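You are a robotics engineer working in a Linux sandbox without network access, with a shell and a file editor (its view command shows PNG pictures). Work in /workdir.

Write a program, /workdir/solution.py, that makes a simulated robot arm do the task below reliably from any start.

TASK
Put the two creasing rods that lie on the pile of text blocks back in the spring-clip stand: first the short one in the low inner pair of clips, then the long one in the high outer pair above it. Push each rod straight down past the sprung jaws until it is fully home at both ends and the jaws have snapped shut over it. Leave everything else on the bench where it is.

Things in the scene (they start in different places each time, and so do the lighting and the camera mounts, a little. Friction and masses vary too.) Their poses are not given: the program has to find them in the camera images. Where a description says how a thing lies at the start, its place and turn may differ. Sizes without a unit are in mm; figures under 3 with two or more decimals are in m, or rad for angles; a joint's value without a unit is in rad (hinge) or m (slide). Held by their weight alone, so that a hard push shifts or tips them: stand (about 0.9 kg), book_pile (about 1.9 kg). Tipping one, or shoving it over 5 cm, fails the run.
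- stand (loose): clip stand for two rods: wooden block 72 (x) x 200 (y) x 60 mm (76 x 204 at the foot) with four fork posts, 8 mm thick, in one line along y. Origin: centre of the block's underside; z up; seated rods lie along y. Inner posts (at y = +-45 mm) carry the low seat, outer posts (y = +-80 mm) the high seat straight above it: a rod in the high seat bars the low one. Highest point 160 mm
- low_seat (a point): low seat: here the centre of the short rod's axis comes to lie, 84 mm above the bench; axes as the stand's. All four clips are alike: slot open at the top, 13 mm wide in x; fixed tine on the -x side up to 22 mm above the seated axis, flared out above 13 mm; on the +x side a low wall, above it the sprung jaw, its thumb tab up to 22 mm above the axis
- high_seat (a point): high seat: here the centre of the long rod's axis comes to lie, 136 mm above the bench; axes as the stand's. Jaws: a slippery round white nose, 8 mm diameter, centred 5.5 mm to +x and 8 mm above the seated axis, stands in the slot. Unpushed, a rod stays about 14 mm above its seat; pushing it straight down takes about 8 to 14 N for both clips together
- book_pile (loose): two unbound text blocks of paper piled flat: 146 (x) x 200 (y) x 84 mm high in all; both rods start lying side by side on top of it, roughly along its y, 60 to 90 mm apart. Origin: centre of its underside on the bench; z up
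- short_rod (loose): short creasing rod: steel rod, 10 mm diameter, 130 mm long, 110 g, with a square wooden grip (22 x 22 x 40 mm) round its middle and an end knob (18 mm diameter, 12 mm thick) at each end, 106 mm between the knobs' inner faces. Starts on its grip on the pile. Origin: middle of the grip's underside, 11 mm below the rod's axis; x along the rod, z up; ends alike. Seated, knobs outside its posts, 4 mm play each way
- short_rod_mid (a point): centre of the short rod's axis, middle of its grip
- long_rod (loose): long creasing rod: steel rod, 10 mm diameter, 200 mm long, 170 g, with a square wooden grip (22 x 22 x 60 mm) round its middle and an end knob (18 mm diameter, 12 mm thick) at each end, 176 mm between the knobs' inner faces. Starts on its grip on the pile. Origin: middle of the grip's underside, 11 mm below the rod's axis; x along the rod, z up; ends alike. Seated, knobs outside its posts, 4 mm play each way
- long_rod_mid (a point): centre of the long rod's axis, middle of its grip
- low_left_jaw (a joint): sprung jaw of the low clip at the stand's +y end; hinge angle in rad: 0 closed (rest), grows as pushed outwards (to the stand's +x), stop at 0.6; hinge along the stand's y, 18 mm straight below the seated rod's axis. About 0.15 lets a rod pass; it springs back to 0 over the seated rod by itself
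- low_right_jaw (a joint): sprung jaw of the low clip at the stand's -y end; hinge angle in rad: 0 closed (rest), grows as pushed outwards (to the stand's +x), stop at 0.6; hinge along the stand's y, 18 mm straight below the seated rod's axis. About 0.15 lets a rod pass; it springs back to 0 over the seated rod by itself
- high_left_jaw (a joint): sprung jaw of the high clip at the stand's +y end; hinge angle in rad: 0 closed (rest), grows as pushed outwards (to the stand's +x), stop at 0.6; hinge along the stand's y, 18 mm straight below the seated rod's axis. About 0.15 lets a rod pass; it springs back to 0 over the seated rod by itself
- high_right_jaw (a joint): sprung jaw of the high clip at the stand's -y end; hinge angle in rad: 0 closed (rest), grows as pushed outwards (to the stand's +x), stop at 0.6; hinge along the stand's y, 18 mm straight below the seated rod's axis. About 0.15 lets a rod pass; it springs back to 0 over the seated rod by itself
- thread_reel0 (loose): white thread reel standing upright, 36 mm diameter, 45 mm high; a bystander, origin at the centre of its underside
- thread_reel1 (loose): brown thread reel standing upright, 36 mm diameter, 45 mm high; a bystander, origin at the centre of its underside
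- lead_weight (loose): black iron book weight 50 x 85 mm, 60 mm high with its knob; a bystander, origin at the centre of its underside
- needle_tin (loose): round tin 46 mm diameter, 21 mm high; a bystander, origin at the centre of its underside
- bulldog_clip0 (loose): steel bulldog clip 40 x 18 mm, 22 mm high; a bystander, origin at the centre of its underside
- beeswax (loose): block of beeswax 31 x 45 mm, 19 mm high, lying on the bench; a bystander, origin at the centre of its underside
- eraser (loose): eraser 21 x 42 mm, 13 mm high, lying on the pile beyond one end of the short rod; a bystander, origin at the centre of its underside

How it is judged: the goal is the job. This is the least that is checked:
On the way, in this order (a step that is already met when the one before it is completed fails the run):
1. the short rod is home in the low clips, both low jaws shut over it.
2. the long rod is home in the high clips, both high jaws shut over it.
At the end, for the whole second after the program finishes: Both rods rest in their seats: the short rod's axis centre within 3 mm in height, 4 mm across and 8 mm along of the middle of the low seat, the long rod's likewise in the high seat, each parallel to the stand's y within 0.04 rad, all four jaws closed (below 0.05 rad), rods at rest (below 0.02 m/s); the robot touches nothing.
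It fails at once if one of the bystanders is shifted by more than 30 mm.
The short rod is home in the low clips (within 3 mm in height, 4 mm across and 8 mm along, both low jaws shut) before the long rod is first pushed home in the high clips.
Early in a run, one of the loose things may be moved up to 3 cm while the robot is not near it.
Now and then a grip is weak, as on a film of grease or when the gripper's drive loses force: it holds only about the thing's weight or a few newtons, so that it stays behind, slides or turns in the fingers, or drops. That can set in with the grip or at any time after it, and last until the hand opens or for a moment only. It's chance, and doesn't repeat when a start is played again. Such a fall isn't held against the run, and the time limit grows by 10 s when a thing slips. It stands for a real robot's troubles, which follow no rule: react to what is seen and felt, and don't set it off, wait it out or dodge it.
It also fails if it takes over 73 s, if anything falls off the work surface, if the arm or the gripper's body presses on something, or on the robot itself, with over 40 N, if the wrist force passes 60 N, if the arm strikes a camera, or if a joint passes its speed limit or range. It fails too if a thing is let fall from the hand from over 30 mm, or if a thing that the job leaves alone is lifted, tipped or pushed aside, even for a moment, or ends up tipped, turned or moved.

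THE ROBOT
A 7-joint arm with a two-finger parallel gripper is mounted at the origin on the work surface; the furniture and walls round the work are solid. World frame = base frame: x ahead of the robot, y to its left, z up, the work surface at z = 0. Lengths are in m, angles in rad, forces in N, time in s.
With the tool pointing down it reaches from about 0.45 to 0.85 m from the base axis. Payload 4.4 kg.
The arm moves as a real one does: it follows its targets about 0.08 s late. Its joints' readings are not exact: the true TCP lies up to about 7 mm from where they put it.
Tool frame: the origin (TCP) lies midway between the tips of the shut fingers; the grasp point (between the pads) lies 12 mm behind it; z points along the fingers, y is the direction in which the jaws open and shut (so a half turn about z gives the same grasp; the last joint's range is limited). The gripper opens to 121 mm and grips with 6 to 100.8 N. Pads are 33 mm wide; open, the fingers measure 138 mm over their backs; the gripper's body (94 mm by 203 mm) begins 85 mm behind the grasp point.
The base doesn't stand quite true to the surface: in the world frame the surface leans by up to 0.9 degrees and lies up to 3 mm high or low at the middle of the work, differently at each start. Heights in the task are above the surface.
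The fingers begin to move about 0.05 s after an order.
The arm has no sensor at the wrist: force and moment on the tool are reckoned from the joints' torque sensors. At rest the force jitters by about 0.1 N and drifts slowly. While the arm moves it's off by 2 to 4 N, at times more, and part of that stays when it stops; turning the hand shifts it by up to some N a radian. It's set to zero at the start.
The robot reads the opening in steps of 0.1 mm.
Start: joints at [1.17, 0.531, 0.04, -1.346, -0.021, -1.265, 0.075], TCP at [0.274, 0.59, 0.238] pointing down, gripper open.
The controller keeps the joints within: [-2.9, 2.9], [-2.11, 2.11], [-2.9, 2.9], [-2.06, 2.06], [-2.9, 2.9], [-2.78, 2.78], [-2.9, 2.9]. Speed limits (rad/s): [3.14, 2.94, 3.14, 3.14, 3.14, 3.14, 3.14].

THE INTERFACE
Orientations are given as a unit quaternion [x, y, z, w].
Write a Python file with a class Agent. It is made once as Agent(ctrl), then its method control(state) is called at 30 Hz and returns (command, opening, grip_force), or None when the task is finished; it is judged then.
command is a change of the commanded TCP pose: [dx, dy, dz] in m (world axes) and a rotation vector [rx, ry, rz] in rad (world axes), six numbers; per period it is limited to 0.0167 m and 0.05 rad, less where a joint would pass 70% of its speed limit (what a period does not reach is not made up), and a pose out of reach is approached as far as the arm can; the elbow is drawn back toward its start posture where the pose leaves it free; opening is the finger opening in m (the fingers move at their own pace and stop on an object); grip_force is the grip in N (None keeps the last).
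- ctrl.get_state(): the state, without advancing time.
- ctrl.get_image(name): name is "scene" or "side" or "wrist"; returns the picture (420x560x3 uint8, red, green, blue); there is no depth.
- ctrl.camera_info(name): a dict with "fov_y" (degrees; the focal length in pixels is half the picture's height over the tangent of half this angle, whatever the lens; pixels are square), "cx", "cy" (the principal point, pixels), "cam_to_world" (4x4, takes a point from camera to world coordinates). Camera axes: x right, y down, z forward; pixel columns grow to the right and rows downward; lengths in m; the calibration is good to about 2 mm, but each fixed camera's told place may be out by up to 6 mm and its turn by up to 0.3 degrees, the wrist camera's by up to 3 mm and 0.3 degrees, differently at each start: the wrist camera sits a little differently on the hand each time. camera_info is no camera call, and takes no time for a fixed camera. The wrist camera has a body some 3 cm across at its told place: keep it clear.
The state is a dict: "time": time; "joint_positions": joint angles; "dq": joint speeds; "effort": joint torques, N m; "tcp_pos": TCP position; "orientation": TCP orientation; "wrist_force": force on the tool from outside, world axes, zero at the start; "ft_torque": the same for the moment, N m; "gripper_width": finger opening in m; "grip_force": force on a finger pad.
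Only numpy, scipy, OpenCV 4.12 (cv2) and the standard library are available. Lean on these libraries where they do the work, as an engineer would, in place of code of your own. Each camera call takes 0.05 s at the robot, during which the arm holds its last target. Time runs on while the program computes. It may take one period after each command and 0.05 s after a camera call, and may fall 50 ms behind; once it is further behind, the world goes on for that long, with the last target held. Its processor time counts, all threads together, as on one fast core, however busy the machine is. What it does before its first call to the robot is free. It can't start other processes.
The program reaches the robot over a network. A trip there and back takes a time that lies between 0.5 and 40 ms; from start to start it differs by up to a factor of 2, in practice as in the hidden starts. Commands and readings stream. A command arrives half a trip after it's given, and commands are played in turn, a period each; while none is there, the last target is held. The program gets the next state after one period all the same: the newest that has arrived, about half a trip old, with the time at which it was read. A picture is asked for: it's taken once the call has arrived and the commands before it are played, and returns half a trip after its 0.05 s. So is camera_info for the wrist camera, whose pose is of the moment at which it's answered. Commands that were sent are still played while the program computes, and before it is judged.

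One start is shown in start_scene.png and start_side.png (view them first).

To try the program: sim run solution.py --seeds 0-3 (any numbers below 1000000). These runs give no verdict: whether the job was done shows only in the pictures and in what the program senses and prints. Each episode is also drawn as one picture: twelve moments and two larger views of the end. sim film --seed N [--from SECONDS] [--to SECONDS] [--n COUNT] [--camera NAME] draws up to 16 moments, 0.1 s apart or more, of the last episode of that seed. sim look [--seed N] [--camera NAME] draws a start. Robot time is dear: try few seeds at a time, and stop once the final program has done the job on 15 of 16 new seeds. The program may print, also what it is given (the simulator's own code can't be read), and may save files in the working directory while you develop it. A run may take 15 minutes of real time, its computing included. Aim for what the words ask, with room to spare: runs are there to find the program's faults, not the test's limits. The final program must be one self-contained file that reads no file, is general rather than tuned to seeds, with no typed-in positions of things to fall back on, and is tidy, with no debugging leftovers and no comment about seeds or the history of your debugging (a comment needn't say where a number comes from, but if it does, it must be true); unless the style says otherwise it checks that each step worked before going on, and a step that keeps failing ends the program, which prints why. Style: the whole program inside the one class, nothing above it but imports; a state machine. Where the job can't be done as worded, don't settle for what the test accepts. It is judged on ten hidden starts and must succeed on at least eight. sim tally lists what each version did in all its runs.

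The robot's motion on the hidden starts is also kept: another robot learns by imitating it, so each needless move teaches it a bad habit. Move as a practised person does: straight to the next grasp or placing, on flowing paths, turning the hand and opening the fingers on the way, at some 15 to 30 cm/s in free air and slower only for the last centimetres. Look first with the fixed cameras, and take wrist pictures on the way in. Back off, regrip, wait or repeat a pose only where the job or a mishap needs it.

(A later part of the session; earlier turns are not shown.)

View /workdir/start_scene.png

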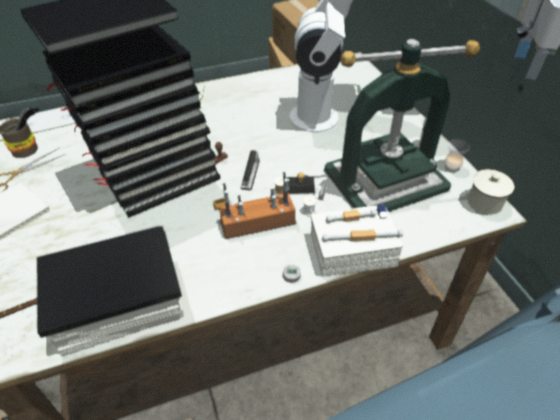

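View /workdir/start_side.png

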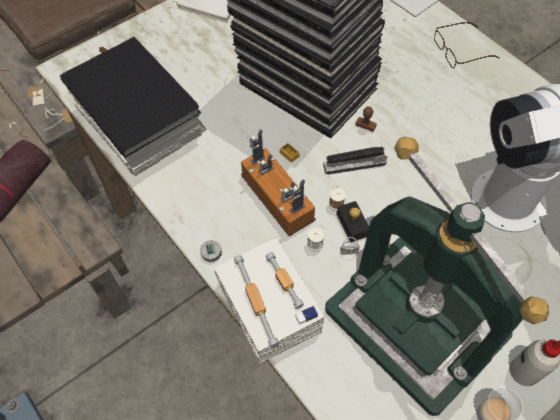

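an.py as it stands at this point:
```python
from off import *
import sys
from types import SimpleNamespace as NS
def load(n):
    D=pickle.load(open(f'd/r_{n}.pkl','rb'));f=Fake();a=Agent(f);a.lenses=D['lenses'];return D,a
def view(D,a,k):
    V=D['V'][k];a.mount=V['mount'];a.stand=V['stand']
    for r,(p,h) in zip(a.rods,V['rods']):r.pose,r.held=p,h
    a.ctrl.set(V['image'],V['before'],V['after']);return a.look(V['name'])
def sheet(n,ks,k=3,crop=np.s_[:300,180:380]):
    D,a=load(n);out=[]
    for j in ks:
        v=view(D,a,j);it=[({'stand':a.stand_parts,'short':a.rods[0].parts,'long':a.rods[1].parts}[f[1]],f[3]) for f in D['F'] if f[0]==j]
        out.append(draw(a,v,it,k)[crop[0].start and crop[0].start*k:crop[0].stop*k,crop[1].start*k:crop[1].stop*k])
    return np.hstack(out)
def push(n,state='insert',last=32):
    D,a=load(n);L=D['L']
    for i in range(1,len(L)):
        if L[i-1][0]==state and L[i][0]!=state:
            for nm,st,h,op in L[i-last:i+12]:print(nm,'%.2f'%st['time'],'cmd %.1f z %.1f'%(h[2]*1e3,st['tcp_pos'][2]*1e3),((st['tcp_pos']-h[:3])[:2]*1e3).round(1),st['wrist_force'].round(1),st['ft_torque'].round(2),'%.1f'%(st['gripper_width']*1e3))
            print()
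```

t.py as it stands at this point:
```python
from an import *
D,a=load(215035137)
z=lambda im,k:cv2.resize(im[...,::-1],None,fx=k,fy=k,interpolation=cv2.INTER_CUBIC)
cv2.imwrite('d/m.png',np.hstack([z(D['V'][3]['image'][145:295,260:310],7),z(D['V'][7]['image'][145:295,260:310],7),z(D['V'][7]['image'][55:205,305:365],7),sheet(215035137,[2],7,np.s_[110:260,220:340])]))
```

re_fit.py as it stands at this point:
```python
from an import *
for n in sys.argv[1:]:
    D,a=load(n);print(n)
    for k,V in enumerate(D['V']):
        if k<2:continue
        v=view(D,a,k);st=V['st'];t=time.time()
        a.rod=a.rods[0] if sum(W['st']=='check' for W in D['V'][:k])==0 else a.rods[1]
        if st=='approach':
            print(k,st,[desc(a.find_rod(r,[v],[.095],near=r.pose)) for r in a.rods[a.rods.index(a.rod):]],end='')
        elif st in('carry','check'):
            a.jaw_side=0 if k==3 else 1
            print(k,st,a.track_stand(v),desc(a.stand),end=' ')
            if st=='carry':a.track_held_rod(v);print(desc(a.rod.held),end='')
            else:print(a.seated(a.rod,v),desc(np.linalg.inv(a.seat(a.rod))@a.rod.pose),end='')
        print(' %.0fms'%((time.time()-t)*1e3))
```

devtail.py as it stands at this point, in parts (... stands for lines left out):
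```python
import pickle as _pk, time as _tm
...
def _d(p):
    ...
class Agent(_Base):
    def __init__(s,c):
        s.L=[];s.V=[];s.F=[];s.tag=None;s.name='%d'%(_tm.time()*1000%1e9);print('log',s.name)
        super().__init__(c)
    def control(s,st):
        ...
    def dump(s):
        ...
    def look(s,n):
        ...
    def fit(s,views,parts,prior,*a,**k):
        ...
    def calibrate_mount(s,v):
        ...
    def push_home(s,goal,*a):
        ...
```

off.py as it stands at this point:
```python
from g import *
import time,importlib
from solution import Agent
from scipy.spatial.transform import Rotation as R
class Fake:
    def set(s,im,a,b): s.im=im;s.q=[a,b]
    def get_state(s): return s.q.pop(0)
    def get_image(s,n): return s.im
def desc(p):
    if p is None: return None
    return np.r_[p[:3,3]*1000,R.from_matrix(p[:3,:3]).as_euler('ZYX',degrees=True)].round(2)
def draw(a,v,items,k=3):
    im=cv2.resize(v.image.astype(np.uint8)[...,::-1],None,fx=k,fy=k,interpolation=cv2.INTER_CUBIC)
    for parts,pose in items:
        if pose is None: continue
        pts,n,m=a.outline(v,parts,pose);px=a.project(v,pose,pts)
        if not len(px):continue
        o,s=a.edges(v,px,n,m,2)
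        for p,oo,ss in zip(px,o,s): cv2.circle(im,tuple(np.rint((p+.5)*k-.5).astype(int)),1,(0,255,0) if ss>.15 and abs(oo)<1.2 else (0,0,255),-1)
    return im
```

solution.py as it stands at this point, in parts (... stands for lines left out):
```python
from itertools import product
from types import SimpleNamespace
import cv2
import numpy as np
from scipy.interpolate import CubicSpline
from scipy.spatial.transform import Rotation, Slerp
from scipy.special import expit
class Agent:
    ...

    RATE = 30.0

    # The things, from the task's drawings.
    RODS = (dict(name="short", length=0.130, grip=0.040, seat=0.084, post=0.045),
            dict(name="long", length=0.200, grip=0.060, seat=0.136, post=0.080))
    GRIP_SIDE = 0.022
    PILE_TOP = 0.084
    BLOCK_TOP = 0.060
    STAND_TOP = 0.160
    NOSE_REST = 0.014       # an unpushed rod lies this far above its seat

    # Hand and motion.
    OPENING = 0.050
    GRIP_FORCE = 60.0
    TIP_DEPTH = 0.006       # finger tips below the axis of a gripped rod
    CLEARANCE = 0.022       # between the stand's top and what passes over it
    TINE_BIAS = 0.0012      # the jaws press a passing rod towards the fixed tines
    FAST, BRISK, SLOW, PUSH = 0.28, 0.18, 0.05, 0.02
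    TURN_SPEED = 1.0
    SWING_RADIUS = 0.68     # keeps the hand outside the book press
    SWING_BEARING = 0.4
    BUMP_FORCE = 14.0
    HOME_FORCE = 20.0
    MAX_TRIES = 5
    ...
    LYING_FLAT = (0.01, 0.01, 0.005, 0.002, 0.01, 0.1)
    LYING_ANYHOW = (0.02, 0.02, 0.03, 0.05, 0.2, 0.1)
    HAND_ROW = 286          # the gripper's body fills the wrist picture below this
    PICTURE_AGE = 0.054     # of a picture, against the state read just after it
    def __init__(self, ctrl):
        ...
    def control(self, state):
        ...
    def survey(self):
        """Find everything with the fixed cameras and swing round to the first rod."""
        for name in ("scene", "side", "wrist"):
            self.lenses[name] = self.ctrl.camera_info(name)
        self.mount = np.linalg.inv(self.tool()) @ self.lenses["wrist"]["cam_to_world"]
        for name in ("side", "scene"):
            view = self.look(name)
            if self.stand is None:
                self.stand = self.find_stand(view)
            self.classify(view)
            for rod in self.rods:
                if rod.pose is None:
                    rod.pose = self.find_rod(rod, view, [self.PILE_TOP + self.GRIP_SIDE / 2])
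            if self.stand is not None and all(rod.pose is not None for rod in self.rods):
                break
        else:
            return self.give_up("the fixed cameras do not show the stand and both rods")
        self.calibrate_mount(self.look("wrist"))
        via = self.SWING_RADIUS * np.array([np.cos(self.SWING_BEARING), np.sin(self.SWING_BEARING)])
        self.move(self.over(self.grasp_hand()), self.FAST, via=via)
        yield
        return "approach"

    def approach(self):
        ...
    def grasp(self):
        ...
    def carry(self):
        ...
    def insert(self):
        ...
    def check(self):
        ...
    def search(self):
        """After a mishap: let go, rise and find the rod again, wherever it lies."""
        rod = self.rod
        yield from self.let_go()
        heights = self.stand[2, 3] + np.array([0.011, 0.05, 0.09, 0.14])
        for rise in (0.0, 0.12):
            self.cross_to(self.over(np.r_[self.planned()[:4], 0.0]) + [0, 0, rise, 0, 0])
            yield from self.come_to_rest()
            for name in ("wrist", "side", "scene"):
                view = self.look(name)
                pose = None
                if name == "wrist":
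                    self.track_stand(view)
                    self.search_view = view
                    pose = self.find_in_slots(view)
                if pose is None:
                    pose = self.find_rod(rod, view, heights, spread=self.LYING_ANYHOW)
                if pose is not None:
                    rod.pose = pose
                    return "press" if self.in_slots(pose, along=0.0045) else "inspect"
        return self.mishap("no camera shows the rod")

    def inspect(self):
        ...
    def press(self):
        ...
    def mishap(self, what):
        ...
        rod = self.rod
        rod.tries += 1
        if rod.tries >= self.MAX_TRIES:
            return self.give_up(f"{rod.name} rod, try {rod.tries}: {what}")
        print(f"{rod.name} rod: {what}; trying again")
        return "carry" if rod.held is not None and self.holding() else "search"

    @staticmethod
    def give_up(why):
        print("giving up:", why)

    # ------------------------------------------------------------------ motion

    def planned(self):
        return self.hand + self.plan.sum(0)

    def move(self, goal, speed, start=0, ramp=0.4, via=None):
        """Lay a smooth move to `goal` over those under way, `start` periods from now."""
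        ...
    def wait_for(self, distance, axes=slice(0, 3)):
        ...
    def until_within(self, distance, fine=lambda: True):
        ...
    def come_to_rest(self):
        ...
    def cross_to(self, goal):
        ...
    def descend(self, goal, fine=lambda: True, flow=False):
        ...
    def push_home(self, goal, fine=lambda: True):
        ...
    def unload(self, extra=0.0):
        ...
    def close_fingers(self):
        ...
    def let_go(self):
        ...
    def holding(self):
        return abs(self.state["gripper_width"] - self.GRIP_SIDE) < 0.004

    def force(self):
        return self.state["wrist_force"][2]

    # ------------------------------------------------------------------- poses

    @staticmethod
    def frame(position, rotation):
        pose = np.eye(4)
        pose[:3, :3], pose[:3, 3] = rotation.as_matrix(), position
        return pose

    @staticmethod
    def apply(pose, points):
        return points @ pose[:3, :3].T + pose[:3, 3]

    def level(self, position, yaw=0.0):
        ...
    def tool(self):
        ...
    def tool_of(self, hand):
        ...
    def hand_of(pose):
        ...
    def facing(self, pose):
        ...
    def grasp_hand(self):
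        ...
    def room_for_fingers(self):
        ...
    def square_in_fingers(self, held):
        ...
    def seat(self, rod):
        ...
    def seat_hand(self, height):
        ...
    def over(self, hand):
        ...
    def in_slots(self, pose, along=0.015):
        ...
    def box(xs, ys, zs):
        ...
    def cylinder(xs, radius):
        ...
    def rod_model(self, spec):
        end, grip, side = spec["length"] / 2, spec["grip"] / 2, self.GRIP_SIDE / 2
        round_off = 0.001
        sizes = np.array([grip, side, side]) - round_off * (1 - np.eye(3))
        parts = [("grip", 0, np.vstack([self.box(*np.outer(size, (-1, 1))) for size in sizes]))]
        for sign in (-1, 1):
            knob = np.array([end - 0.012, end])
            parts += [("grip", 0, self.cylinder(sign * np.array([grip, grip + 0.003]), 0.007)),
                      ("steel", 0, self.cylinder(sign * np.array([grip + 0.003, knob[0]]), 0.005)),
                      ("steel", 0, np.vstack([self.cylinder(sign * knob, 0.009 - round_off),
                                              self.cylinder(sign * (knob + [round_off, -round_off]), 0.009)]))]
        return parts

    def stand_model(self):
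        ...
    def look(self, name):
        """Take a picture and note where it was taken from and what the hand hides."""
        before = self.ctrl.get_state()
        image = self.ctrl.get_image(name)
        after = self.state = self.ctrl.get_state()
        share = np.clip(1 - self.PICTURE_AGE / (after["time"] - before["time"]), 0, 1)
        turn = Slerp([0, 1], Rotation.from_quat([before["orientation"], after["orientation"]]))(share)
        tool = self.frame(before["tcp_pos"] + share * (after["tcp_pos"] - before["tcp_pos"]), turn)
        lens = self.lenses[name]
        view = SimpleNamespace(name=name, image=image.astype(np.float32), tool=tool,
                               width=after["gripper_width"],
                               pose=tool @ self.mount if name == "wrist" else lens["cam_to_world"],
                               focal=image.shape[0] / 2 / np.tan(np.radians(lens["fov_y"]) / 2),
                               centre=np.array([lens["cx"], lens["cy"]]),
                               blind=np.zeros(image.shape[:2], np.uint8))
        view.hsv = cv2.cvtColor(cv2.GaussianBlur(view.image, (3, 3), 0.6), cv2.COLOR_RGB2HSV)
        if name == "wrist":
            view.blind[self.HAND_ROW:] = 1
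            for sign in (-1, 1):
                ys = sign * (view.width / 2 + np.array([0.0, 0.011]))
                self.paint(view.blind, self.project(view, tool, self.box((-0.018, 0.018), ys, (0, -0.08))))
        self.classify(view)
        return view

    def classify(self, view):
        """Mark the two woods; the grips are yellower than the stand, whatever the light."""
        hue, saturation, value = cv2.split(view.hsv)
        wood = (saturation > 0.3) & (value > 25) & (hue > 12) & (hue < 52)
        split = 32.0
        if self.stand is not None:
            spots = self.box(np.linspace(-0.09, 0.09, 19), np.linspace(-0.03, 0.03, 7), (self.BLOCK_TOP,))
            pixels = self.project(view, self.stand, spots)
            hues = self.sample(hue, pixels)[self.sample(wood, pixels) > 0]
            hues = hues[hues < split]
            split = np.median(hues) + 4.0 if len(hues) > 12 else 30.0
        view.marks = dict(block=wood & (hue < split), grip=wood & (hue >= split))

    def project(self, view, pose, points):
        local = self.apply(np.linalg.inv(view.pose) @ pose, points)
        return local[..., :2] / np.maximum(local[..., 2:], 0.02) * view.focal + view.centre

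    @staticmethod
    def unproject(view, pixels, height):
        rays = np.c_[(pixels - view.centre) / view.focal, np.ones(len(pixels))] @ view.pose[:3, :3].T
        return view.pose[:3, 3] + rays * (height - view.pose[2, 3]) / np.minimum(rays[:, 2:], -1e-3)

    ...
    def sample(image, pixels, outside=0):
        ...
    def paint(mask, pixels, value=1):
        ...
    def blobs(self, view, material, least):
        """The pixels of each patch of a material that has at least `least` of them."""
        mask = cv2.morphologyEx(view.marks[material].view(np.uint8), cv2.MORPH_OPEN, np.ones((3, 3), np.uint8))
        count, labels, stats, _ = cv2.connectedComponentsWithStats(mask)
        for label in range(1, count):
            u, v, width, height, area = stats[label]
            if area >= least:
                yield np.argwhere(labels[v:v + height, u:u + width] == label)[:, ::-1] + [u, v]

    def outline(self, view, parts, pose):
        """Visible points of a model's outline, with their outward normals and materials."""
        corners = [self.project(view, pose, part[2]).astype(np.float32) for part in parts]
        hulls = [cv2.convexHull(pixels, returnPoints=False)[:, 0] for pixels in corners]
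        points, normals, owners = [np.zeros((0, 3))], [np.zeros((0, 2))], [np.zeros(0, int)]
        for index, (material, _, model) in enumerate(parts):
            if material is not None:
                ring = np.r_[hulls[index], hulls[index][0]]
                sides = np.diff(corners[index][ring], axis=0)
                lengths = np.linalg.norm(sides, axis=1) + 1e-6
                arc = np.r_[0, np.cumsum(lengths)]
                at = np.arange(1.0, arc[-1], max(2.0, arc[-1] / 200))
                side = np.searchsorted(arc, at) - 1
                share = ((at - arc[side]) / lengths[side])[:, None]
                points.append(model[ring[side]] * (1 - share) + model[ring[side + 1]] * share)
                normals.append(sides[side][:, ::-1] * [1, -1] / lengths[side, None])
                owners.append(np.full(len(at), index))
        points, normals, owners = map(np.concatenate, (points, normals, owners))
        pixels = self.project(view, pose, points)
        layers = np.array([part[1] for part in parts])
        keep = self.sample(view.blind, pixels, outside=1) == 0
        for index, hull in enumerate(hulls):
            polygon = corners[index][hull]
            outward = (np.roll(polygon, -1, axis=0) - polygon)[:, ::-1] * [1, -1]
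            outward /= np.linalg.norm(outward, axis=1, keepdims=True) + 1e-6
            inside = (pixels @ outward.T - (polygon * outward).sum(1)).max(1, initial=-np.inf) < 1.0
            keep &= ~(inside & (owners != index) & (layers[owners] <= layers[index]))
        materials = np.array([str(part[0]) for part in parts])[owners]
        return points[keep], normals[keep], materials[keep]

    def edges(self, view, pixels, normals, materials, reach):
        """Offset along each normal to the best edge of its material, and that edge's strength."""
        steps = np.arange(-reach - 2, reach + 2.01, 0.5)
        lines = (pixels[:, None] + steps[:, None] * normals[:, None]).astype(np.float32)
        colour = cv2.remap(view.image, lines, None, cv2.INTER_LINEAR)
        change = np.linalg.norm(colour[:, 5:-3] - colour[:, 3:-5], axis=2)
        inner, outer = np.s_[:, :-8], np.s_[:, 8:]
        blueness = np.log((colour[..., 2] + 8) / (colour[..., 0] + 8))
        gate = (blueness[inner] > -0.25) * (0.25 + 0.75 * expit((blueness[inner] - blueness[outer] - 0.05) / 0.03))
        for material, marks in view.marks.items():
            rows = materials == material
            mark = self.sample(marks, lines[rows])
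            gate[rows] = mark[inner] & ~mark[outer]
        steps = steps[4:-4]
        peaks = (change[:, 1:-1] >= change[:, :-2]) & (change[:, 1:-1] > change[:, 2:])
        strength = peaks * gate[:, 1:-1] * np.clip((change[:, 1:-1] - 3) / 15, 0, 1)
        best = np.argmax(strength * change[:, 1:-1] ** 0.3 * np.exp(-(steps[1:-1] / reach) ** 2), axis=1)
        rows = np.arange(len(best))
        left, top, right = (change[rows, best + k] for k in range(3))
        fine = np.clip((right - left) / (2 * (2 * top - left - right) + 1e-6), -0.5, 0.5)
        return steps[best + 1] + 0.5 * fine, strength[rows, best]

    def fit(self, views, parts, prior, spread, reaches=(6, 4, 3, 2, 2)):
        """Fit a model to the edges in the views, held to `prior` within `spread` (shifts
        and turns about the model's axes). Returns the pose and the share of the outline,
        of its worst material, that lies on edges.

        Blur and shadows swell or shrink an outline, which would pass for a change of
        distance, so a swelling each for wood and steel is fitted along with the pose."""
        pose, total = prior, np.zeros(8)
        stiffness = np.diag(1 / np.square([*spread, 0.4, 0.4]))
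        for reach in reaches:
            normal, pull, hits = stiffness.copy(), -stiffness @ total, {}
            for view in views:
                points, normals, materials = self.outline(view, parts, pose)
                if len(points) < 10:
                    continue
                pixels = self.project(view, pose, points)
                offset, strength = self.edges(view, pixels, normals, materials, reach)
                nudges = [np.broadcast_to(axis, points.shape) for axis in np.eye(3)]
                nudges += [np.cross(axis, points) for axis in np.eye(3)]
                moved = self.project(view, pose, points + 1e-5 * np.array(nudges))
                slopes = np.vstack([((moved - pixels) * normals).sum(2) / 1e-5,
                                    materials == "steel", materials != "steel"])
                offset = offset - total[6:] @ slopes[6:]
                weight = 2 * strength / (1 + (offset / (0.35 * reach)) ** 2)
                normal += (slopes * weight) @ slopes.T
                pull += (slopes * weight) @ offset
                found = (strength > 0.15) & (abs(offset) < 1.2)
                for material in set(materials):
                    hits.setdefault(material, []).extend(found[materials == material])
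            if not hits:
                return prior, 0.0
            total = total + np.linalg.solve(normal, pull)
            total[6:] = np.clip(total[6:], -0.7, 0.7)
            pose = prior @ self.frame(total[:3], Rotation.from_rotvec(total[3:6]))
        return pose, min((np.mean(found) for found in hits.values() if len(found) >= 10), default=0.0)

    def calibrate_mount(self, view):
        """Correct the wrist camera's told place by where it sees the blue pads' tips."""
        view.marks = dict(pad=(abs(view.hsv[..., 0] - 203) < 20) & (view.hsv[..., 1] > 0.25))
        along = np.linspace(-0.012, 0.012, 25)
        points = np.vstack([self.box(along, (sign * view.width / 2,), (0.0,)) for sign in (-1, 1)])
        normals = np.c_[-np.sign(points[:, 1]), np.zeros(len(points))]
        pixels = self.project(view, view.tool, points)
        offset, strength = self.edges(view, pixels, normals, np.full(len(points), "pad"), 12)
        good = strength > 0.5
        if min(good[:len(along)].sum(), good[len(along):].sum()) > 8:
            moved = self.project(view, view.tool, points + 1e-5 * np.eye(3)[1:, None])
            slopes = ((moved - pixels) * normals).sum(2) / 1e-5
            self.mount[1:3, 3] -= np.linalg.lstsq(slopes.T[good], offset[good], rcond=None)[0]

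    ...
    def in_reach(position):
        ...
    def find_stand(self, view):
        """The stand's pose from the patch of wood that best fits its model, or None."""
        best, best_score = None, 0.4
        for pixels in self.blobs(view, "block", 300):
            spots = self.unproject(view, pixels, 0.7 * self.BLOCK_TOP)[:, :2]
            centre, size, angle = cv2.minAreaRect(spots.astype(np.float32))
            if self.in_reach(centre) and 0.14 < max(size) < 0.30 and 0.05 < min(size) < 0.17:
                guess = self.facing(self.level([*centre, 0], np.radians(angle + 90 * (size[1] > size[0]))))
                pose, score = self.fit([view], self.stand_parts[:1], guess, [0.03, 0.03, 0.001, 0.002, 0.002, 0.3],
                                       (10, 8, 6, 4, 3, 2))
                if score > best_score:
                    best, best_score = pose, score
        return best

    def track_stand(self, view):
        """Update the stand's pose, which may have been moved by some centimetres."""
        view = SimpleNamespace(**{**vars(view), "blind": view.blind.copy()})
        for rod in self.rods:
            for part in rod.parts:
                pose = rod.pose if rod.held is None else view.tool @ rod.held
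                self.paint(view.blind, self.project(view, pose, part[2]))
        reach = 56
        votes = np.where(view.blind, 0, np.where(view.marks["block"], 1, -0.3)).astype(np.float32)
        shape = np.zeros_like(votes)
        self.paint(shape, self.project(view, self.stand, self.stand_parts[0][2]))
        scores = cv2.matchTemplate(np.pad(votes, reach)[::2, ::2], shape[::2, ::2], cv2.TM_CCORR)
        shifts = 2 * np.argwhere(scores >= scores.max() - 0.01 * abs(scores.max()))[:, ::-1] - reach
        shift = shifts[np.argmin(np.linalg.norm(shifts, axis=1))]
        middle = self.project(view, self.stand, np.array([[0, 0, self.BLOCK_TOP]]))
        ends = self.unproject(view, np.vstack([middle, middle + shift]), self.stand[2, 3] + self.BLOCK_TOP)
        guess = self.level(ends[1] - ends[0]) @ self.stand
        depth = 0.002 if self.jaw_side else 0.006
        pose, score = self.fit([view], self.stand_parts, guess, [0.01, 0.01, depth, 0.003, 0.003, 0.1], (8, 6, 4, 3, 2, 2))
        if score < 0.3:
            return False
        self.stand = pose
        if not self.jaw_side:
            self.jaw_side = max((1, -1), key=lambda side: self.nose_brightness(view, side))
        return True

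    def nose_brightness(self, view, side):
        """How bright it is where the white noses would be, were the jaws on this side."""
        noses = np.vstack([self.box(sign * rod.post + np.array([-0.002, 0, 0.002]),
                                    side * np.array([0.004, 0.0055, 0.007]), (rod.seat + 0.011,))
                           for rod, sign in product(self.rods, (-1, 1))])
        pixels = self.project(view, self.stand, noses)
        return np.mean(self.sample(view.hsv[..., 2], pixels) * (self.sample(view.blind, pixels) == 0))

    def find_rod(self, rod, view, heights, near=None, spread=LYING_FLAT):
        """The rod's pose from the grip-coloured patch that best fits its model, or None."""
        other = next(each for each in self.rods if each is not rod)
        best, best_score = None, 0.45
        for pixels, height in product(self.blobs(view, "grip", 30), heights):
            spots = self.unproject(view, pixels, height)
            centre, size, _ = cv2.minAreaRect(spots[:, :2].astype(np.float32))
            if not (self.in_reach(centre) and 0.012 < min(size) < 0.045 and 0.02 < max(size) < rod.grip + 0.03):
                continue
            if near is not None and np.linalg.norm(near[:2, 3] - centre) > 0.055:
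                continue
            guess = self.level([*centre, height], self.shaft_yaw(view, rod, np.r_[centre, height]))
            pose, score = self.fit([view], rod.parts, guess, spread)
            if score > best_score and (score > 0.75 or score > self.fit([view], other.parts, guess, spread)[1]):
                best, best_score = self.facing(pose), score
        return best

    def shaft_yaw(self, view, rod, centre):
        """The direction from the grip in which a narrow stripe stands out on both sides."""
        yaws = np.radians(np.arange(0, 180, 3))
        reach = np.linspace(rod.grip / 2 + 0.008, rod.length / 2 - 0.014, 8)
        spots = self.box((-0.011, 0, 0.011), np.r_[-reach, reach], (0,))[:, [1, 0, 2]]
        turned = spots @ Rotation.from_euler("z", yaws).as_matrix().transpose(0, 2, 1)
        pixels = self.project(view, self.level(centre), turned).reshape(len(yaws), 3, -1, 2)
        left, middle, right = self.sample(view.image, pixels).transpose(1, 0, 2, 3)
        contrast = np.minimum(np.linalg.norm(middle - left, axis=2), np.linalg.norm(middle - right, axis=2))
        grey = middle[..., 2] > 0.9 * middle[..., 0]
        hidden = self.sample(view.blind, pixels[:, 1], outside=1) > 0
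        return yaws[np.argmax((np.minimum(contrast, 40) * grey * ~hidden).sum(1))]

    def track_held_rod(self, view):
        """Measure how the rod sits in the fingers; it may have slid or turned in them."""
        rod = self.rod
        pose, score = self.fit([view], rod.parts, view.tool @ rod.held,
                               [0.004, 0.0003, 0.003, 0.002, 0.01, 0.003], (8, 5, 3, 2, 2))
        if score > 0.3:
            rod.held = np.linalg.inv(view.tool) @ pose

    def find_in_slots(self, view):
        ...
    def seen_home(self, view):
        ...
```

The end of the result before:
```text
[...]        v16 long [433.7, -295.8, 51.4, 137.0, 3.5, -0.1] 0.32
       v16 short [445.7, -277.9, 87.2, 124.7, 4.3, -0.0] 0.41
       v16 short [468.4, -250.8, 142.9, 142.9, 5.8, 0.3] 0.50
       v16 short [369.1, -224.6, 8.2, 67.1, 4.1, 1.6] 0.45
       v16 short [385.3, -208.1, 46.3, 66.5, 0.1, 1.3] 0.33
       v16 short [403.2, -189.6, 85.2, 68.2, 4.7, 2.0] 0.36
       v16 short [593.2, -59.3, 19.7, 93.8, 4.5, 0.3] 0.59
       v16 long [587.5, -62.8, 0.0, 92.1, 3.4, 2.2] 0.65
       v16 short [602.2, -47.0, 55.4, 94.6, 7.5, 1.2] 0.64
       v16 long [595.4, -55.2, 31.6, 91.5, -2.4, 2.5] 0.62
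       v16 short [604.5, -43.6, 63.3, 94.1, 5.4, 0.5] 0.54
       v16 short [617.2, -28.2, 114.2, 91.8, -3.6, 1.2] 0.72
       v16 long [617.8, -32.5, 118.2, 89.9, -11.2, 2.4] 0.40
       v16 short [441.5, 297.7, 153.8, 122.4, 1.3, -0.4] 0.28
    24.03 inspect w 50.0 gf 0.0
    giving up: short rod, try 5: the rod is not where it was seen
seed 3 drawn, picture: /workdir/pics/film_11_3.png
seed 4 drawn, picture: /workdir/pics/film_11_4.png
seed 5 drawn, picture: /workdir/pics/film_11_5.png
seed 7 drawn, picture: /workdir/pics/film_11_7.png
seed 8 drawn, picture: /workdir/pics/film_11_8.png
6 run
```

```bash
cd /workdir; sed -i "s/s.name='%d'%(_tm.time()\*1000%1e9)/s.name='%d'%(abs(hash(tuple(c.camera_info('side')['cam_to_world'][:3,3])))%100000)+'_%d'%(_tm.time()%1e5)/" devtail.py
cat > t.py <<'E'
from an import *
D,a=load(215304988)
z=lambda im,k:cv2.resize(im,None,fx=k,fy=k,interpolation=cv2.INTER_NEAREST)
def mk(v):
    o=v.image.astype(np.uint8)[...,::-1].copy()//2;o[v.marks['block']]=(0,0,255);o[v.marks['grip']]=(0,255,255);return o
r1=[];r2=[]
for k in (2,3,5):
    v=view(D,a,k);r1.append(z(v.image.astype(np.uint8)[50:300,200:360,::-1],3));r2.append(z(mk(v)[50:300,200:360],3))
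    m=(v.hsv[50:300,200:360,1]>.3);print(np.histogram(v.hsv[50:300,200:360,0][m],np.arange(12,52,2))[0])
im=cv2.imread('pics/look_6.png');h=cv2.cvtColor(cv2.GaussianBlur(im[...,::-1].astype('f'),(3,3),.6),cv2.COLOR_RGB2HSV)
r1.append(z(im[100:350,190:350],3));r2.append(z(cv2.applyColorMap(np.clip((h[...,0]-20)*10*(h[...,1]>.3),0,255).astype(np.uint8),cv2.COLORMAP_JET)[100:350,190:350],3))
cv2.imwrite('d/m.png',np.vstack([np.hstack(r1),np.hstack(r2)]))
E
python3 t.py
```

View /workdir/d/m.png

```text
[   0    0    0    0    0    0    0    5  157 1466   84   46   40   39    5    0    0    0    0]
[   0    0    0   10   53  103  259 1215  407 1769   39   15   51   92   43    0    0    0    0]
[   0    0    1    1    9   78  325 7045  663  932   31   24   25   59    8    3    1    0    0]
```

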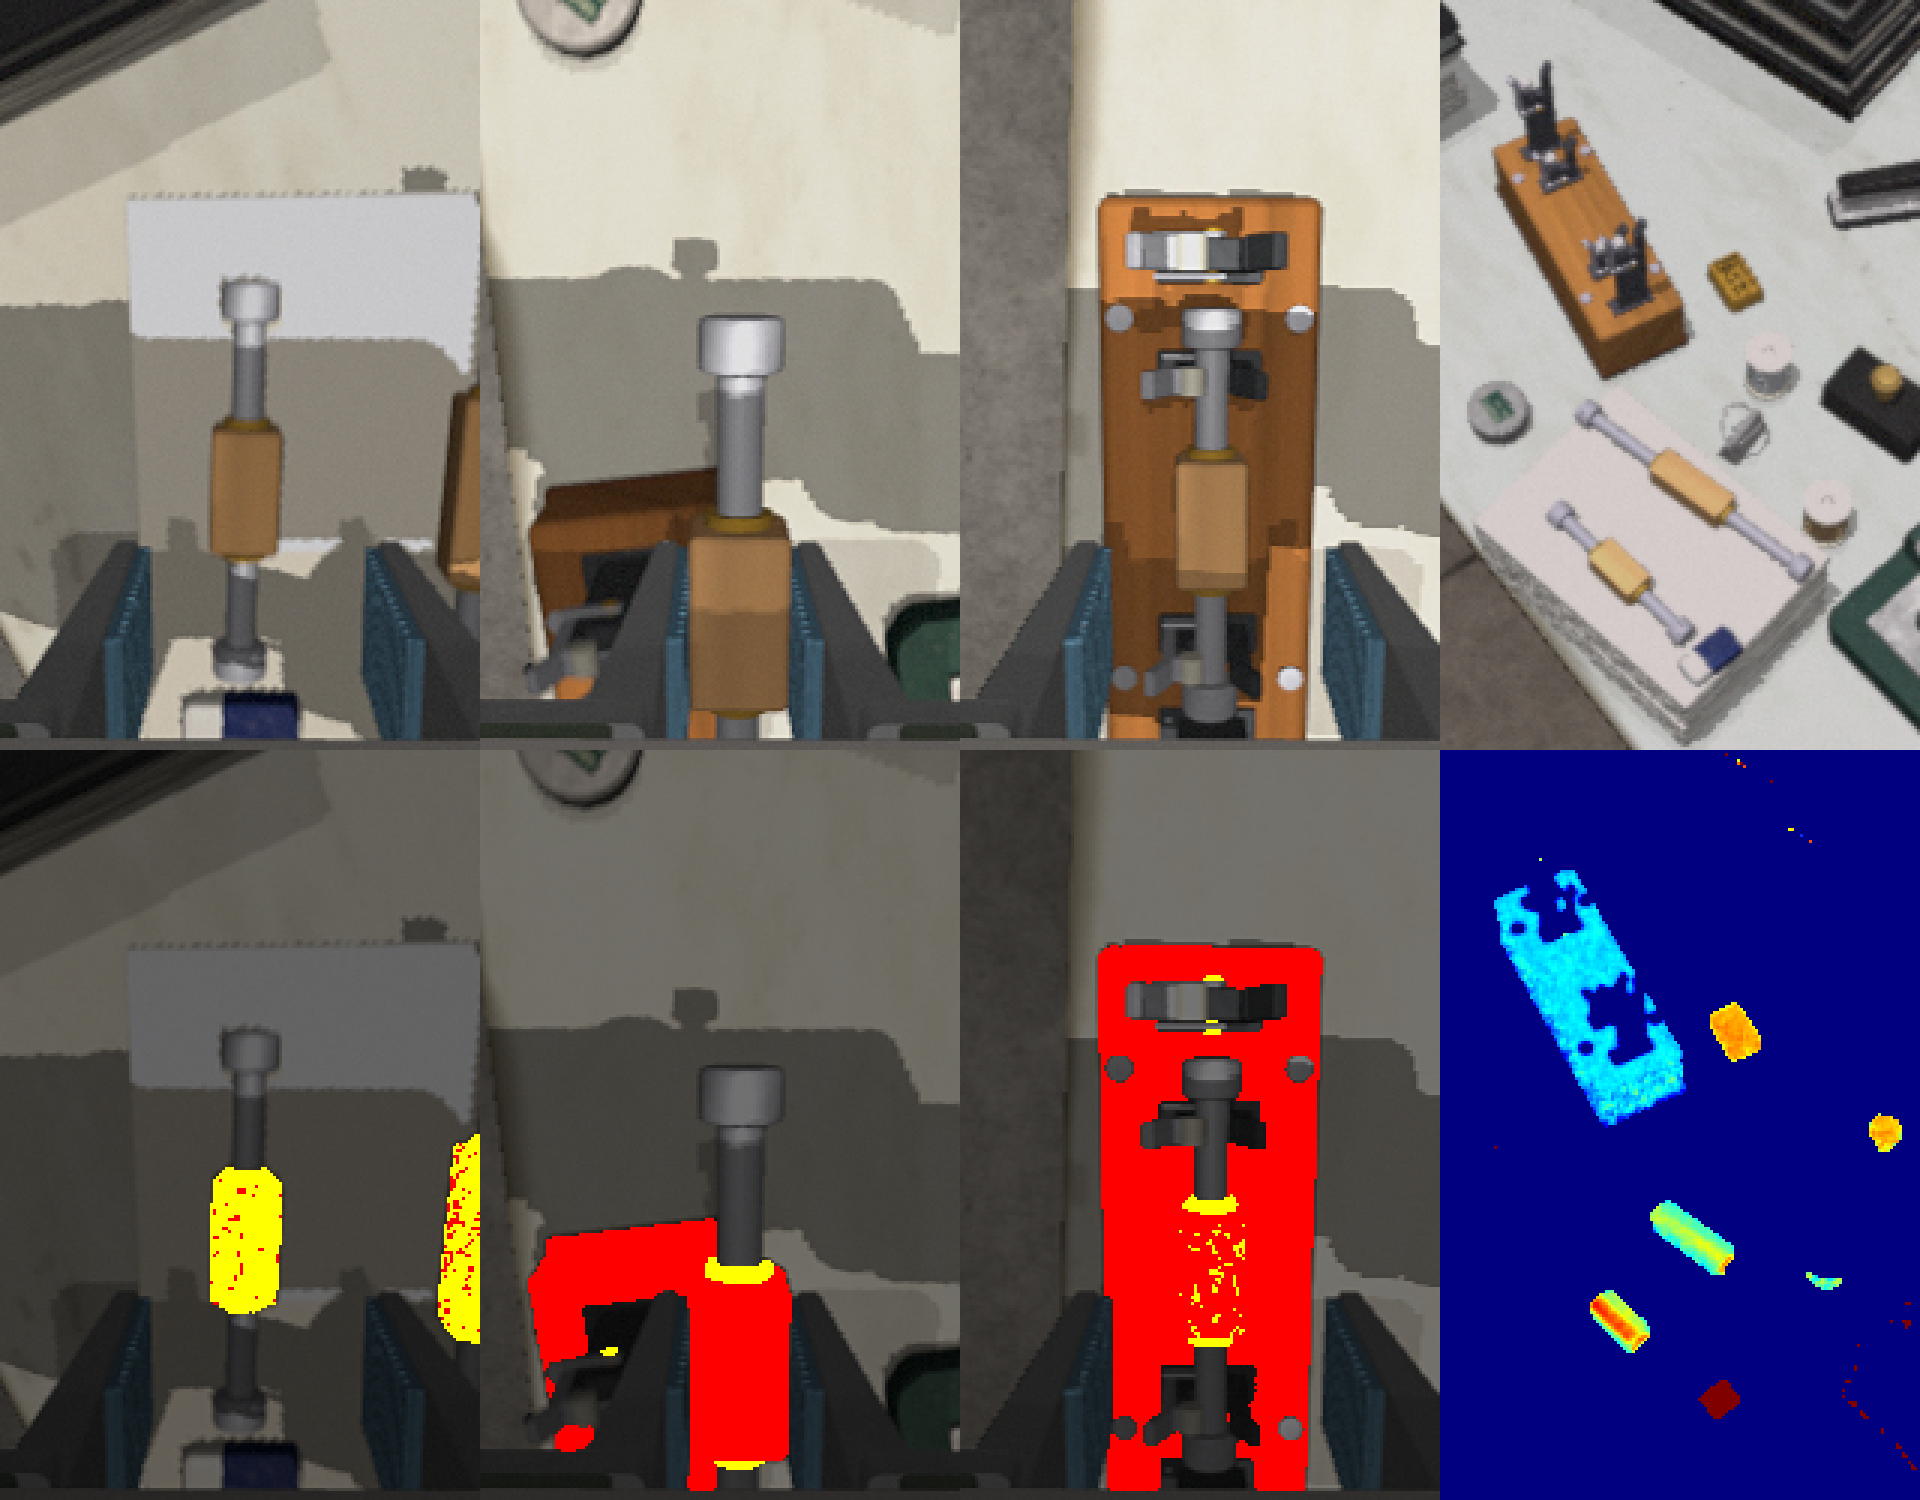

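```bash
cd /workdir; cat > ed.py <<'E'
s=open('solution.py').read()
def rep(a,b,new):
    global s
    i=s.index(a);j=s.index(b,i) if b else len(s);s=s[:i]+new+s[j:]
def sub(a,b):
    global s
    assert s.count(a)==1,(s.count(a),a)
    s=s.replace(a,b)
def save(): open('solution.py','w').write(s)
E
python3 - <<'E'
from ed import *
sub('''        self.classify(view)
        return view
''','''        return view
''')
sub('''            self.classify(view)
''','')
sub('''        if name == "wrist":
            view.blind[''','''        hue, saturation, value = cv2.split(view.hsv)
        view.wood = (saturation > 0.27) & (value > 25) & (hue > 12) & (hue < 52)
        view.pad = (saturation > 0.25) & (abs(hue - 203) < 20)
        view.paleness = 1 - saturation * (1 - hue / 60)     # of wood: green over red
        if name == "wrist":
            view.blind[''')
rep('    def classify','    def project','')
rep('    def blobs','        count, labels','''    @staticmethod
    def blobs(mask, least):
        """The pixels of each patch in the mask that has at least `least` of them."""
        mask = cv2.morphologyEx(mask.view(np.uint8), cv2.MORPH_OPEN, np.ones((3, 3), np.uint8))
''')
sub('''with their outward normals and materials.''','''with their outward normals and parts' numbers.''')
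sub('''        materials = np.array([str(part[0]) for part in parts])[owners]
        return points[keep], normals[keep], materials[keep]''','''        return points[keep], normals[keep], owners[keep]''')
rep('        blueness = ','        steps = steps[4','''        blueness = np.log((colour[..., 2] + 8) / (colour[..., 0] + 8))
        wood, pad, paleness = (self.sample(plane, lines) for plane in (view.wood, view.pad, view.paleness))
        gates = dict(steel=~wood[inner] * (0.25 + 0.75 * expit((blueness[inner] - blueness[outer] - 0.05) / 0.03)),
                     block=wood[inner] & ~wood[outer],
                     grip=wood[inner] & (~wood[outer] | (paleness[inner] > paleness[outer] + 0.06)),
                     pad=pad[inner] & ~pad[outer])
        gate = sum(gates[name] * (materials == name)[:, None] for name in gates)
''')
sub('''Returns the pose and the share of the outline,
        of its worst material, that lies on edges.''','''Returns the pose and the share of a part's
        outline that lies on edges, averaged over the parts in sight.''')
sub('''points, normals, materials = self.outline(view, parts, pose)
                if len(points) < 10:
                    continue
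''','''points, normals, owners = self.outline(view, parts, pose)
                if len(points) < 10:
                    continue
                materials = np.array([str(part[0]) for part in parts])[owners]
''')
sub("stiffness.copy(), -stiffness @ total, {}","stiffness.copy(), -stiffness @ total, []")
sub('''                for material in set(materials):
                    hits.setdefault(material, []).extend(found[materials == material])
''','''                hits += [found[owners == part].mean() for part in np.flatnonzero(np.bincount(owners) >= 7)]
''')
sub('''min((np.mean(found) for found in hits.values() if len(found) >= 10), default=0.0)''','np.mean(hits)')
sub('''        view.marks = dict(pad=(abs(view.hsv[..., 0] - 203) < 20) & (view.hsv[..., 1] > 0.25))
''','')
sub('self.blobs(view, "block", 300)','self.blobs(view.wood, 300)')
sub('view.marks["block"]','view.wood')
sub('if score < 0.3:\n            return False','if score < 0.45:\n            return False')
rep('    def find_rod(','    def shaft_yaw','''    def grip_patches(self, view):
        """Patches of wood, and of paler wood in front of the stand."""
        yield from self.blobs(view.wood, 30)
        if self.stand is not None:
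            stand = np.zeros_like(view.blind)
            self.paint(stand, self.project(view, self.stand, self.stand_parts[0][2]))
            stand = view.wood & (stand > 0)
            if stand.any():
                pale = view.wood & (view.paleness > np.median(view.paleness[stand]) + 0.07)
                yield from (pixels for pixels in self.blobs(pale, 30) if self.sample(stand, pixels).any())

    def find_rod(self, rod, view, heights, near=None, spread=LYING_FLAT):
        """The rod's pose, from the patch of wood that best fits its model, and the fit's
        score; None if there is no good fit."""
        best, best_score = None, 0.5
        for pixels, height in product(self.grip_patches(view), heights):
            spots = self.unproject(view, pixels, height)
            centre, size, _ = cv2.minAreaRect(spots[:, :2].astype(np.float32))
            if not (self.in_reach(centre) and 0.012 < min(size) < 0.045 and 0.02 < max(size) < rod.grip + 0.03):
                continue
            if near is not None and np.linalg.norm(near[:2, 3] - centre) > 0.055:
                continue
            guess = self.level([*centre, height], self.shaft_yaw(view, rod, np.r_[centre, height]))
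            if self.grip_fits(view, rod, guess):
                pose, score = self.fit([view], rod.parts, guess, spread)
                if score > best_score:
                    best, best_score = self.facing(pose), score
        return best

    def grip_fits(self, view, rod, pose):
        """Whether the wood along the axis is as long as this rod's grip, not the other's."""
        pixels = self.project(view, pose, self.box(np.arange(-0.05, 0.05, 0.001), (0,), (0,)))
        wood, hidden = self.sample(view.wood, pixels), self.sample(view.blind, pixels, outside=1) > 0
        sight = self.apply(np.linalg.inv(pose), view.pose[:3, 3])
        overhang = max(self.COLLAR, self.GRIP_SIDE / 2 * abs(sight[0]) / np.hypot(*sight[1:]))
        excess = 0.001 * (wood & ~hidden).sum() - rod.grip - self.COLLAR - overhang
        return -0.01 - 0.001 * hidden[15:-15].sum() < excess < 0.009

''')
sub('''The rod's pose, from the patch of wood that best fits its model, and the fit's
        score; None if there is no good fit.''','''The rod's pose from the patch of wood that best fits its model, or None.''')
sub('''    PILE_TOP =''','''    COLLAR = 0.003          # length of the brass collar at each end of a grip
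    PILE_TOP =''')
sub('[grip, grip + 0.003]','[grip, grip + self.COLLAR]');sub('[grip + 0.003, knob','[grip + self.COLLAR, knob')
sub('[0.004, 0.0003, 0.003, 0.002, 0.01, 0.003]','[0.004, 0.0003, 0.003, 0.002, 0.002, 0.003]')
sub('if score > 0.3:\n            rod.held','if score > 0.45:\n            rod.held')
sub('TINE_BIAS = 0.0012','TINE_BIAS = 0.0015')
save()
E
sed -i 's/o,s=a.edges(v,px,n,m,2)/o,s=a.edges(v,px,n,np.array([str(p[0]) for p in parts])[m],2)/' off.py
for s in $(seq 16 55); do sim look --seed $s --camera side; done >/dev/null
cat > surv.py <<'E'
from off import *
log,pics=pickle.load(open('d/ex1.pkl','rb'))
class B(Agent):
    def fit(s,v,parts,*a,**k):
        p,sc=super().fit(v,parts,*a,**k);s.sc.append('%s%.2f'%('S' if parts[0][0]=='block' else 'sl'[parts is s.rods[1].parts],sc));return p,sc
out=[]
for sd in range(4,56):
    f=Fake();a=B(f);a.sc=[];a.lenses['side']=pics[0][3]
    s0=dict(pics[0][5]);s0['time']-=.07
    f.set(cv2.imread(f'pics/look_{sd}.png')[...,::-1].copy(),s0,pics[0][5]);t=time.time();v=a.look('side')
    a.stand=a.find_stand(v)
    for r in a.rods:r.pose=a.find_rod(r,v,[.095])
    ok=a.stand is not None and all(r.pose is not None for r in a.rods)
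    print(sd,a.sc,'%.0fms'%((time.time()-t)*1e3),(np.linalg.norm(a.rods[0].pose[:2,3]-a.rods[1].pose[:2,3]).round(3),desc(a.stand)[[0,1,3]],desc(a.rods[0].pose)[[0,1,3]]) if ok else 'FAIL')
    out.append(draw(a,v,[(a.stand_parts,a.stand)]+[(r.parts,r.pose) for r in a.rods],1)[90:410,170:370])
cv2.imwrite('d/m.png',np.vstack([np.hstack(out[k:k+10]) for k in range(12,52,10)]))
E
export OMP_NUM_THREADS=1; python3 surv.py; ls d/r_*;  python3 re_fit.py $(ls d/r_* | sed 's/.*r_//;s/.pkl//') | grep -v 'search\|inspect'
```

```text
4 ['S0.86', 's0.14', 's0.96', 'l0.90'] 87ms (np.float64(0.075), array([ 483.96, -399.13,  -94.72]), array([ 571.3 , -173.11,  -76.12]))
5 ['S0.90', 's0.30', 's0.96', 'l0.95'] 78ms (np.float64(0.08), array([ 440.11, -410.15,  -97.14]), array([ 563.96, -173.25,  -90.44]))
6 ['S0.85', 's0.44', 's0.17', 's0.32', 's1.00', 's0.43', 'l0.97'] 106ms (np.float64(0.082), array([ 454.86, -451.42, -100.66]), array([ 619.86, -176.8 ,  -83.3 ]))
7 ['S0.91', 's0.37', 's0.92', 'l0.89'] 66ms (np.float64(0.075), array([614.59, -52.18, -95.22]), array([ 540.83, -310.7 ,  -84.86]))
8 ['S0.91', 's0.88', 's0.46', 's0.40', 'l0.93'] 85ms (np.float64(0.079), array([570.56, -47.75, -87.21]), array([ 509.57, -476.53, -114.56]))
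9 ['S0.83', 's0.15', 's0.26', 's0.95', 's0.25', 'l0.94'] 99ms (np.float64(0.083), array([ 419.76, -349.71,  -86.  ]), array([ 618.89, -167.7 ,  -97.09]))
10 ['S0.59', 's0.30', 's0.15', 's0.84', 's0.35', 'l0.87'] 104ms (np.float64(0.077), array([ 462.47, -403.47,  -90.97]), array([ 563.15, -161.57,  -89.68]))
11 ['S0.85', 's0.82', 's0.30', 'l0.86'] 69ms (np.float64(0.076), array([ 609.29, -204.65,  -82.4 ]), array([ 510.32, -453.16, -101.94]))
12 ['S0.88', 's0.25', 's0.88', 's0.38', 'l0.41', 'l0.95'] 96ms (np.float64(0.079), array([ 446.38, -341.2 ,  -93.49]), array([ 633.52, -159.24,  -83.64]))
13 ['S0.90', 's0.86', 's0.41', 's0.52', 'l0.95'] 84ms (np.float64(0.083), array([ 572.61, -150.26,  -84.97]), array([ 384.84, -453.05,  -96.6 ]))
14 ['S0.85', 's0.30', 's0.33', 's0.79', 'l0.87'] 83ms (np.float64(0.071), array([ 490.85, -430.98,  -89.21]), array([ 549.94, -157.6 ,  -90.31]))
15 ['S0.92', 's0.29', 's0.96', 's0.18', 's0.22', 'l0.97'] 98ms (np.float64(0.067), array([ 596.31, -195.78,  -86.18]), array([ 387.06, -434.85,  -78.99]))
16 ['S0.93', 's0.93', 's0.44', 'l0.99'] 72ms (np.float64(0.084), array([ 605.03, -153.82,  -85.9 ]), array([ 423.17, -447.98,  -93.57]))
17 ['S0.91', 's0.91', 's0.28', 's0.29', 's0.17', 'l0.94', 'l0.25'] 108ms (np.float64(0.085), array([ 596.09, -232.23,  -94.34]), array([ 423.3 , -476.61,  -73.26]))
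18 ['S0.81', 's0.22', 's0.79', 's0.32', 'l0.88'] 84ms (np.float64(0.084), array([ 458.95, -464.78,  -79.4 ]), array([ 556.7 , -170.57,  -85.65]))
19 ['S0.89', 's0.70', 'l0.47', 'l0.82'] 66ms (np.float64(0.07), array([ 451.09, -464.96, -101.11]), array([ 588.41, -191.49,  -72.53]))
20 ['S0.82', 's0.27', 's0.95', 'l0.93'] 77ms (np.float64(0.069), array([ 471.71, -428.88,  -91.68]), array([ 603.41, -171.19,  -90.99]))
21 ['S0.91', 's0.31', 's0.94', 's0.32', 'l0.97'] 87ms (np.float64(0.078), array([ 612.21, -104.11,  -76.92]), array([ 503.64, -371.58,  -85.37]))
22 ['S0.51', 's0.25', 's0.31', 's0.91', 'l0.86'] 87ms (np.float64(0.077), array([ 469.89, -438.47,  -77.62]), array([ 647.05, -160.66,  -88.63]))
23 ['S0.85', 's0.29', 's0.95', 'l0.98'] 74ms (np.float64(0.074), array([ 472.4 , -374.  ,  -87.66]), array([ 580.63, -167.56,  -86.87]))
24 ['S0.93', 's1.00', 's0.23', 's0.21', 'l0.95'] 84ms (np.float64(0.071), array([612.41, -88.91, -88.03]), array([ 532.96, -358.98,  -95.29]))
25 ['S0.85', 's0.30', 's0.88', 'l0.80'] 53ms (np.float64(0.075), array([ 410.65, -447.4 ,  -79.49]), array([ 626.63, -156.29,  -79.96]))
26 ['S0.87', 's0.25', 's0.82', 's0.23', 'l0.44', 'l0.88'] 60ms (np.float64(0.08), array([ 445.53, -373.99,  -80.44]), array([ 579.18, -177.19,  -95.37]))
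27 ['S0.93', 's0.91', 's0.46', 'l0.88'] 45ms (np.float64(0.07), array([ 592.54,  -49.84, -101.41]), array([ 494.24, -408.34,  -83.48]))
28 ['S0.86', 's0.30', 's0.98', 'l0.91'] 49ms (np.float64(0.076), array([ 418.27, -503.7 ,  -83.57]), array([ 566.51, -149.62,  -94.05]))
29 ['S0.71', 's0.35', 's0.90', 'l0.91'] 52ms (np.float64(0.067), array([ 459.05, -426.65,  -97.28]), array([ 618.87, -184.49, -100.48]))
30 ['S0.90', 's0.33', 's0.16', 's1.00', 'l0.97'] 59ms (np.float64(0.081), array([ 451.78, -374.81,  -97.85]), array([ 550.88, -140.71,  -89.  ]))
31 ['S0.92', 's0.94', 's0.24', 'l0.92'] 49ms (np.float64(0.076), array([642.95, -47.92, -87.33]), array([ 461.76, -378.48,  -85.57]))
32 ['S0.84', 's0.80', 's0.40', 's0.20', 'l0.86'] 55ms (np.float64(0.075), array([ 560.64, -178.48,  -88.3 ]), array([ 340.42, -466.45,  -82.55]))
33 ['S0.45', 's0.94', 's0.31', 'l0.88'] 50ms (np.float64(0.072), array([ 486.98, -385.75,  -87.62]), array([ 550.67, -141.61,  -98.98]))
34 ['S0.92', 's0.97', 's0.48', 's0.22', 'l0.97'] 61ms (np.float64(0.074), array([592.13, -64.39, -90.97]), array([ 456.36, -386.77, -111.65]))
35 ['S0.92', 's0.29', 's0.16', 's0.84', 's0.40', 'l0.90'] 62ms (np.float64(0.07), array([582.98, -52.55, -92.63]), array([ 419.14, -293.67, -104.93]))
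36 ['S0.90', 's0.95', 's0.41', 'l0.93'] 50ms (np.float64(0.084), array([ 570.37, -161.39,  -94.17]), array([ 429.84, -442.39,  -83.57]))
37 ['S0.88', 's0.92', 's0.39', 'l0.87'] 49ms (np.float64(0.076), array([ 559.  , -235.37,  -87.88]), array([ 359.58, -438.78, -102.39]))
38 ['S0.91', 's0.95', 's0.34', 's0.29', 'l0.92'] 54ms (np.float64(0.081), array([ 602.07, -199.11,  -79.12]), array([ 431.99, -450.67,  -83.5 ]))
39 ['S0.51', 's0.20', 's0.19', 's0.93', 's0.23', 's0.28', 'l0.91', 'l0.24'] 77ms (np.float64(0.075), array([ 449.33, -380.33,  -83.18]), array([ 537.98, -134.18, -106.59]))
40 ['S0.87', 's0.45', 's0.50', 's0.98', 'l0.92'] 63ms (np.float64(0.074), array([ 434.59, -365.22,  -87.59]), array([ 625.99, -142.99,  -95.67]))
41 ['S0.79', 's0.22', 's0.94', 's0.22', 'l0.91'] 56ms (np.float64(0.075), array([ 611.02, -123.11,  -81.3 ]), array([ 493.22, -443.83,  -83.  ]))
42 ['S0.88', 's0.25', 's1.00', 'l0.96'] 51ms (np.float64(0.077), array([ 521.67, -372.26, -102.06]), array([ 579.74, -118.97,  -96.84]))
43 ['S0.93', 's0.88', 'l0.44', 'l0.93'] 48ms (np.float64(0.072), array([ 604.22, -145.47,  -88.3 ]), array([ 519.86, -394.36,  -80.12]))
44 ['S0.85', 's0.40', 's0.81', 's0.31', 's0.24', 'l0.86', 'l0.23'] 82ms (np.float64(0.073), array([ 582.65, -237.17,  -93.27]), array([ 464.72, -483.68, -129.89]))
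45 ['S0.85', 's0.35', 's0.93', 'l0.96'] 63ms (np.float64(0.079), array([ 487.23, -442.05,  -88.18]), array([ 570.01, -126.7 ,  -90.33]))
46 ['S0.67', 's0.44', 's0.92', 'l0.88'] 52ms (np.float64(0.076), array([ 447.74, -387.71, -102.63]), array([ 620.74, -182.87, -105.81]))
47 ['S0.91', 's0.31', 's0.91', 's0.42', 's0.47', 's0.24', 'l0.94'] 77ms (np.float64(0.074), array([581.69, -89.08, -80.56]), array([ 454.85, -415.11,  -81.56]))
48 ['S0.86', 's0.22', 's0.98', 'l0.98'] 51ms (np.float64(0.07), array([ 435.68, -386.29, -102.2 ]), array([ 572.72, -169.24,  -85.43]))
49 ['S0.58', 's0.87', 's0.14', 's0.21', 'l0.94'] 51ms (np.float64(0.075), array([ 585.82, -146.89,  -85.93]), array([ 486.18, -397.5 , -101.27]))
50 ['S0.92', 's0.96', 'l0.97'] 43ms (np.float64(0.072), array([582.66, -60.33, -86.72]), array([ 381.34, -390.47,  -80.51]))
51 ['S0.85', 's0.19', 's0.96', 's0.32', 'l0.93'] 56ms (np.float64(0.07), array([ 368.99, -398.81,  -84.07]), array([ 598.49, -190.62,  -79.24]))
52 ['S0.91', 's1.00', 'l0.91'] 42ms (np.float64(0.072), array([ 596.27, -179.5 ,  -83.15]), array([ 503.76, -360.  ,  -70.65]))
53 ['S0.89', 's0.92', 's0.49', 's0.22', 's0.37', 'l0.94'] 66ms (np.float64(0.074), array([ 583.09, -166.63,  -98.12]), array([ 445.61, -414.3 ,  -72.89]))
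54 ['S0.87', 's0.87', 's0.34', 's0.35', 's0.30', 'l0.93', 'l0.56'] 94ms (np.float64(0.081), array([ 500.38, -245.1 , -100.37]), array([ 444.71, -493.9 ,  -92.55]))
55 ['S0.82', 's0.97', 's0.38', 'l0.95'] 79ms (np.float64(0.085), array([ 575.22, -143.27,  -78.65]), array([ 449.67, -375.86,  -49.37]))
d/r_215035137.pkl
d/r_215035285.pkl
d/r_215272098.pkl
d/r_215272162.pkl
d/r_215272213.pkl
d/r_215278415.pkl
d/r_215304988.pkl
215035137
Traceback (most recent call last):
  File "/workdir/re_fit.py", line 9, in <module>
    print(k,st,[desc(a.find_rod(r,[v],[.095],near=r.pose)) for r in a.rods[a.rods.index(a.rod):]],end='')
                     ~~~~~~~~~~^^^^^^^^^^^^^^^^^^^^^^^^^^
  File "/workdir/solution.py", line 704, in find_rod
    for pixels, height in product(self.grip_patches(view), heights):
                          ~~~~~~~^^^^^^^^^^^^^^^^^^^^^^^^^^^^^^^^^^
  File "/workdir/solution.py", line 692, in grip_patches
    yield from self.blobs(view.wood, 30)
                          ^^^^^^^^^
AttributeError: 'list' object has no attribute 'wood'
```

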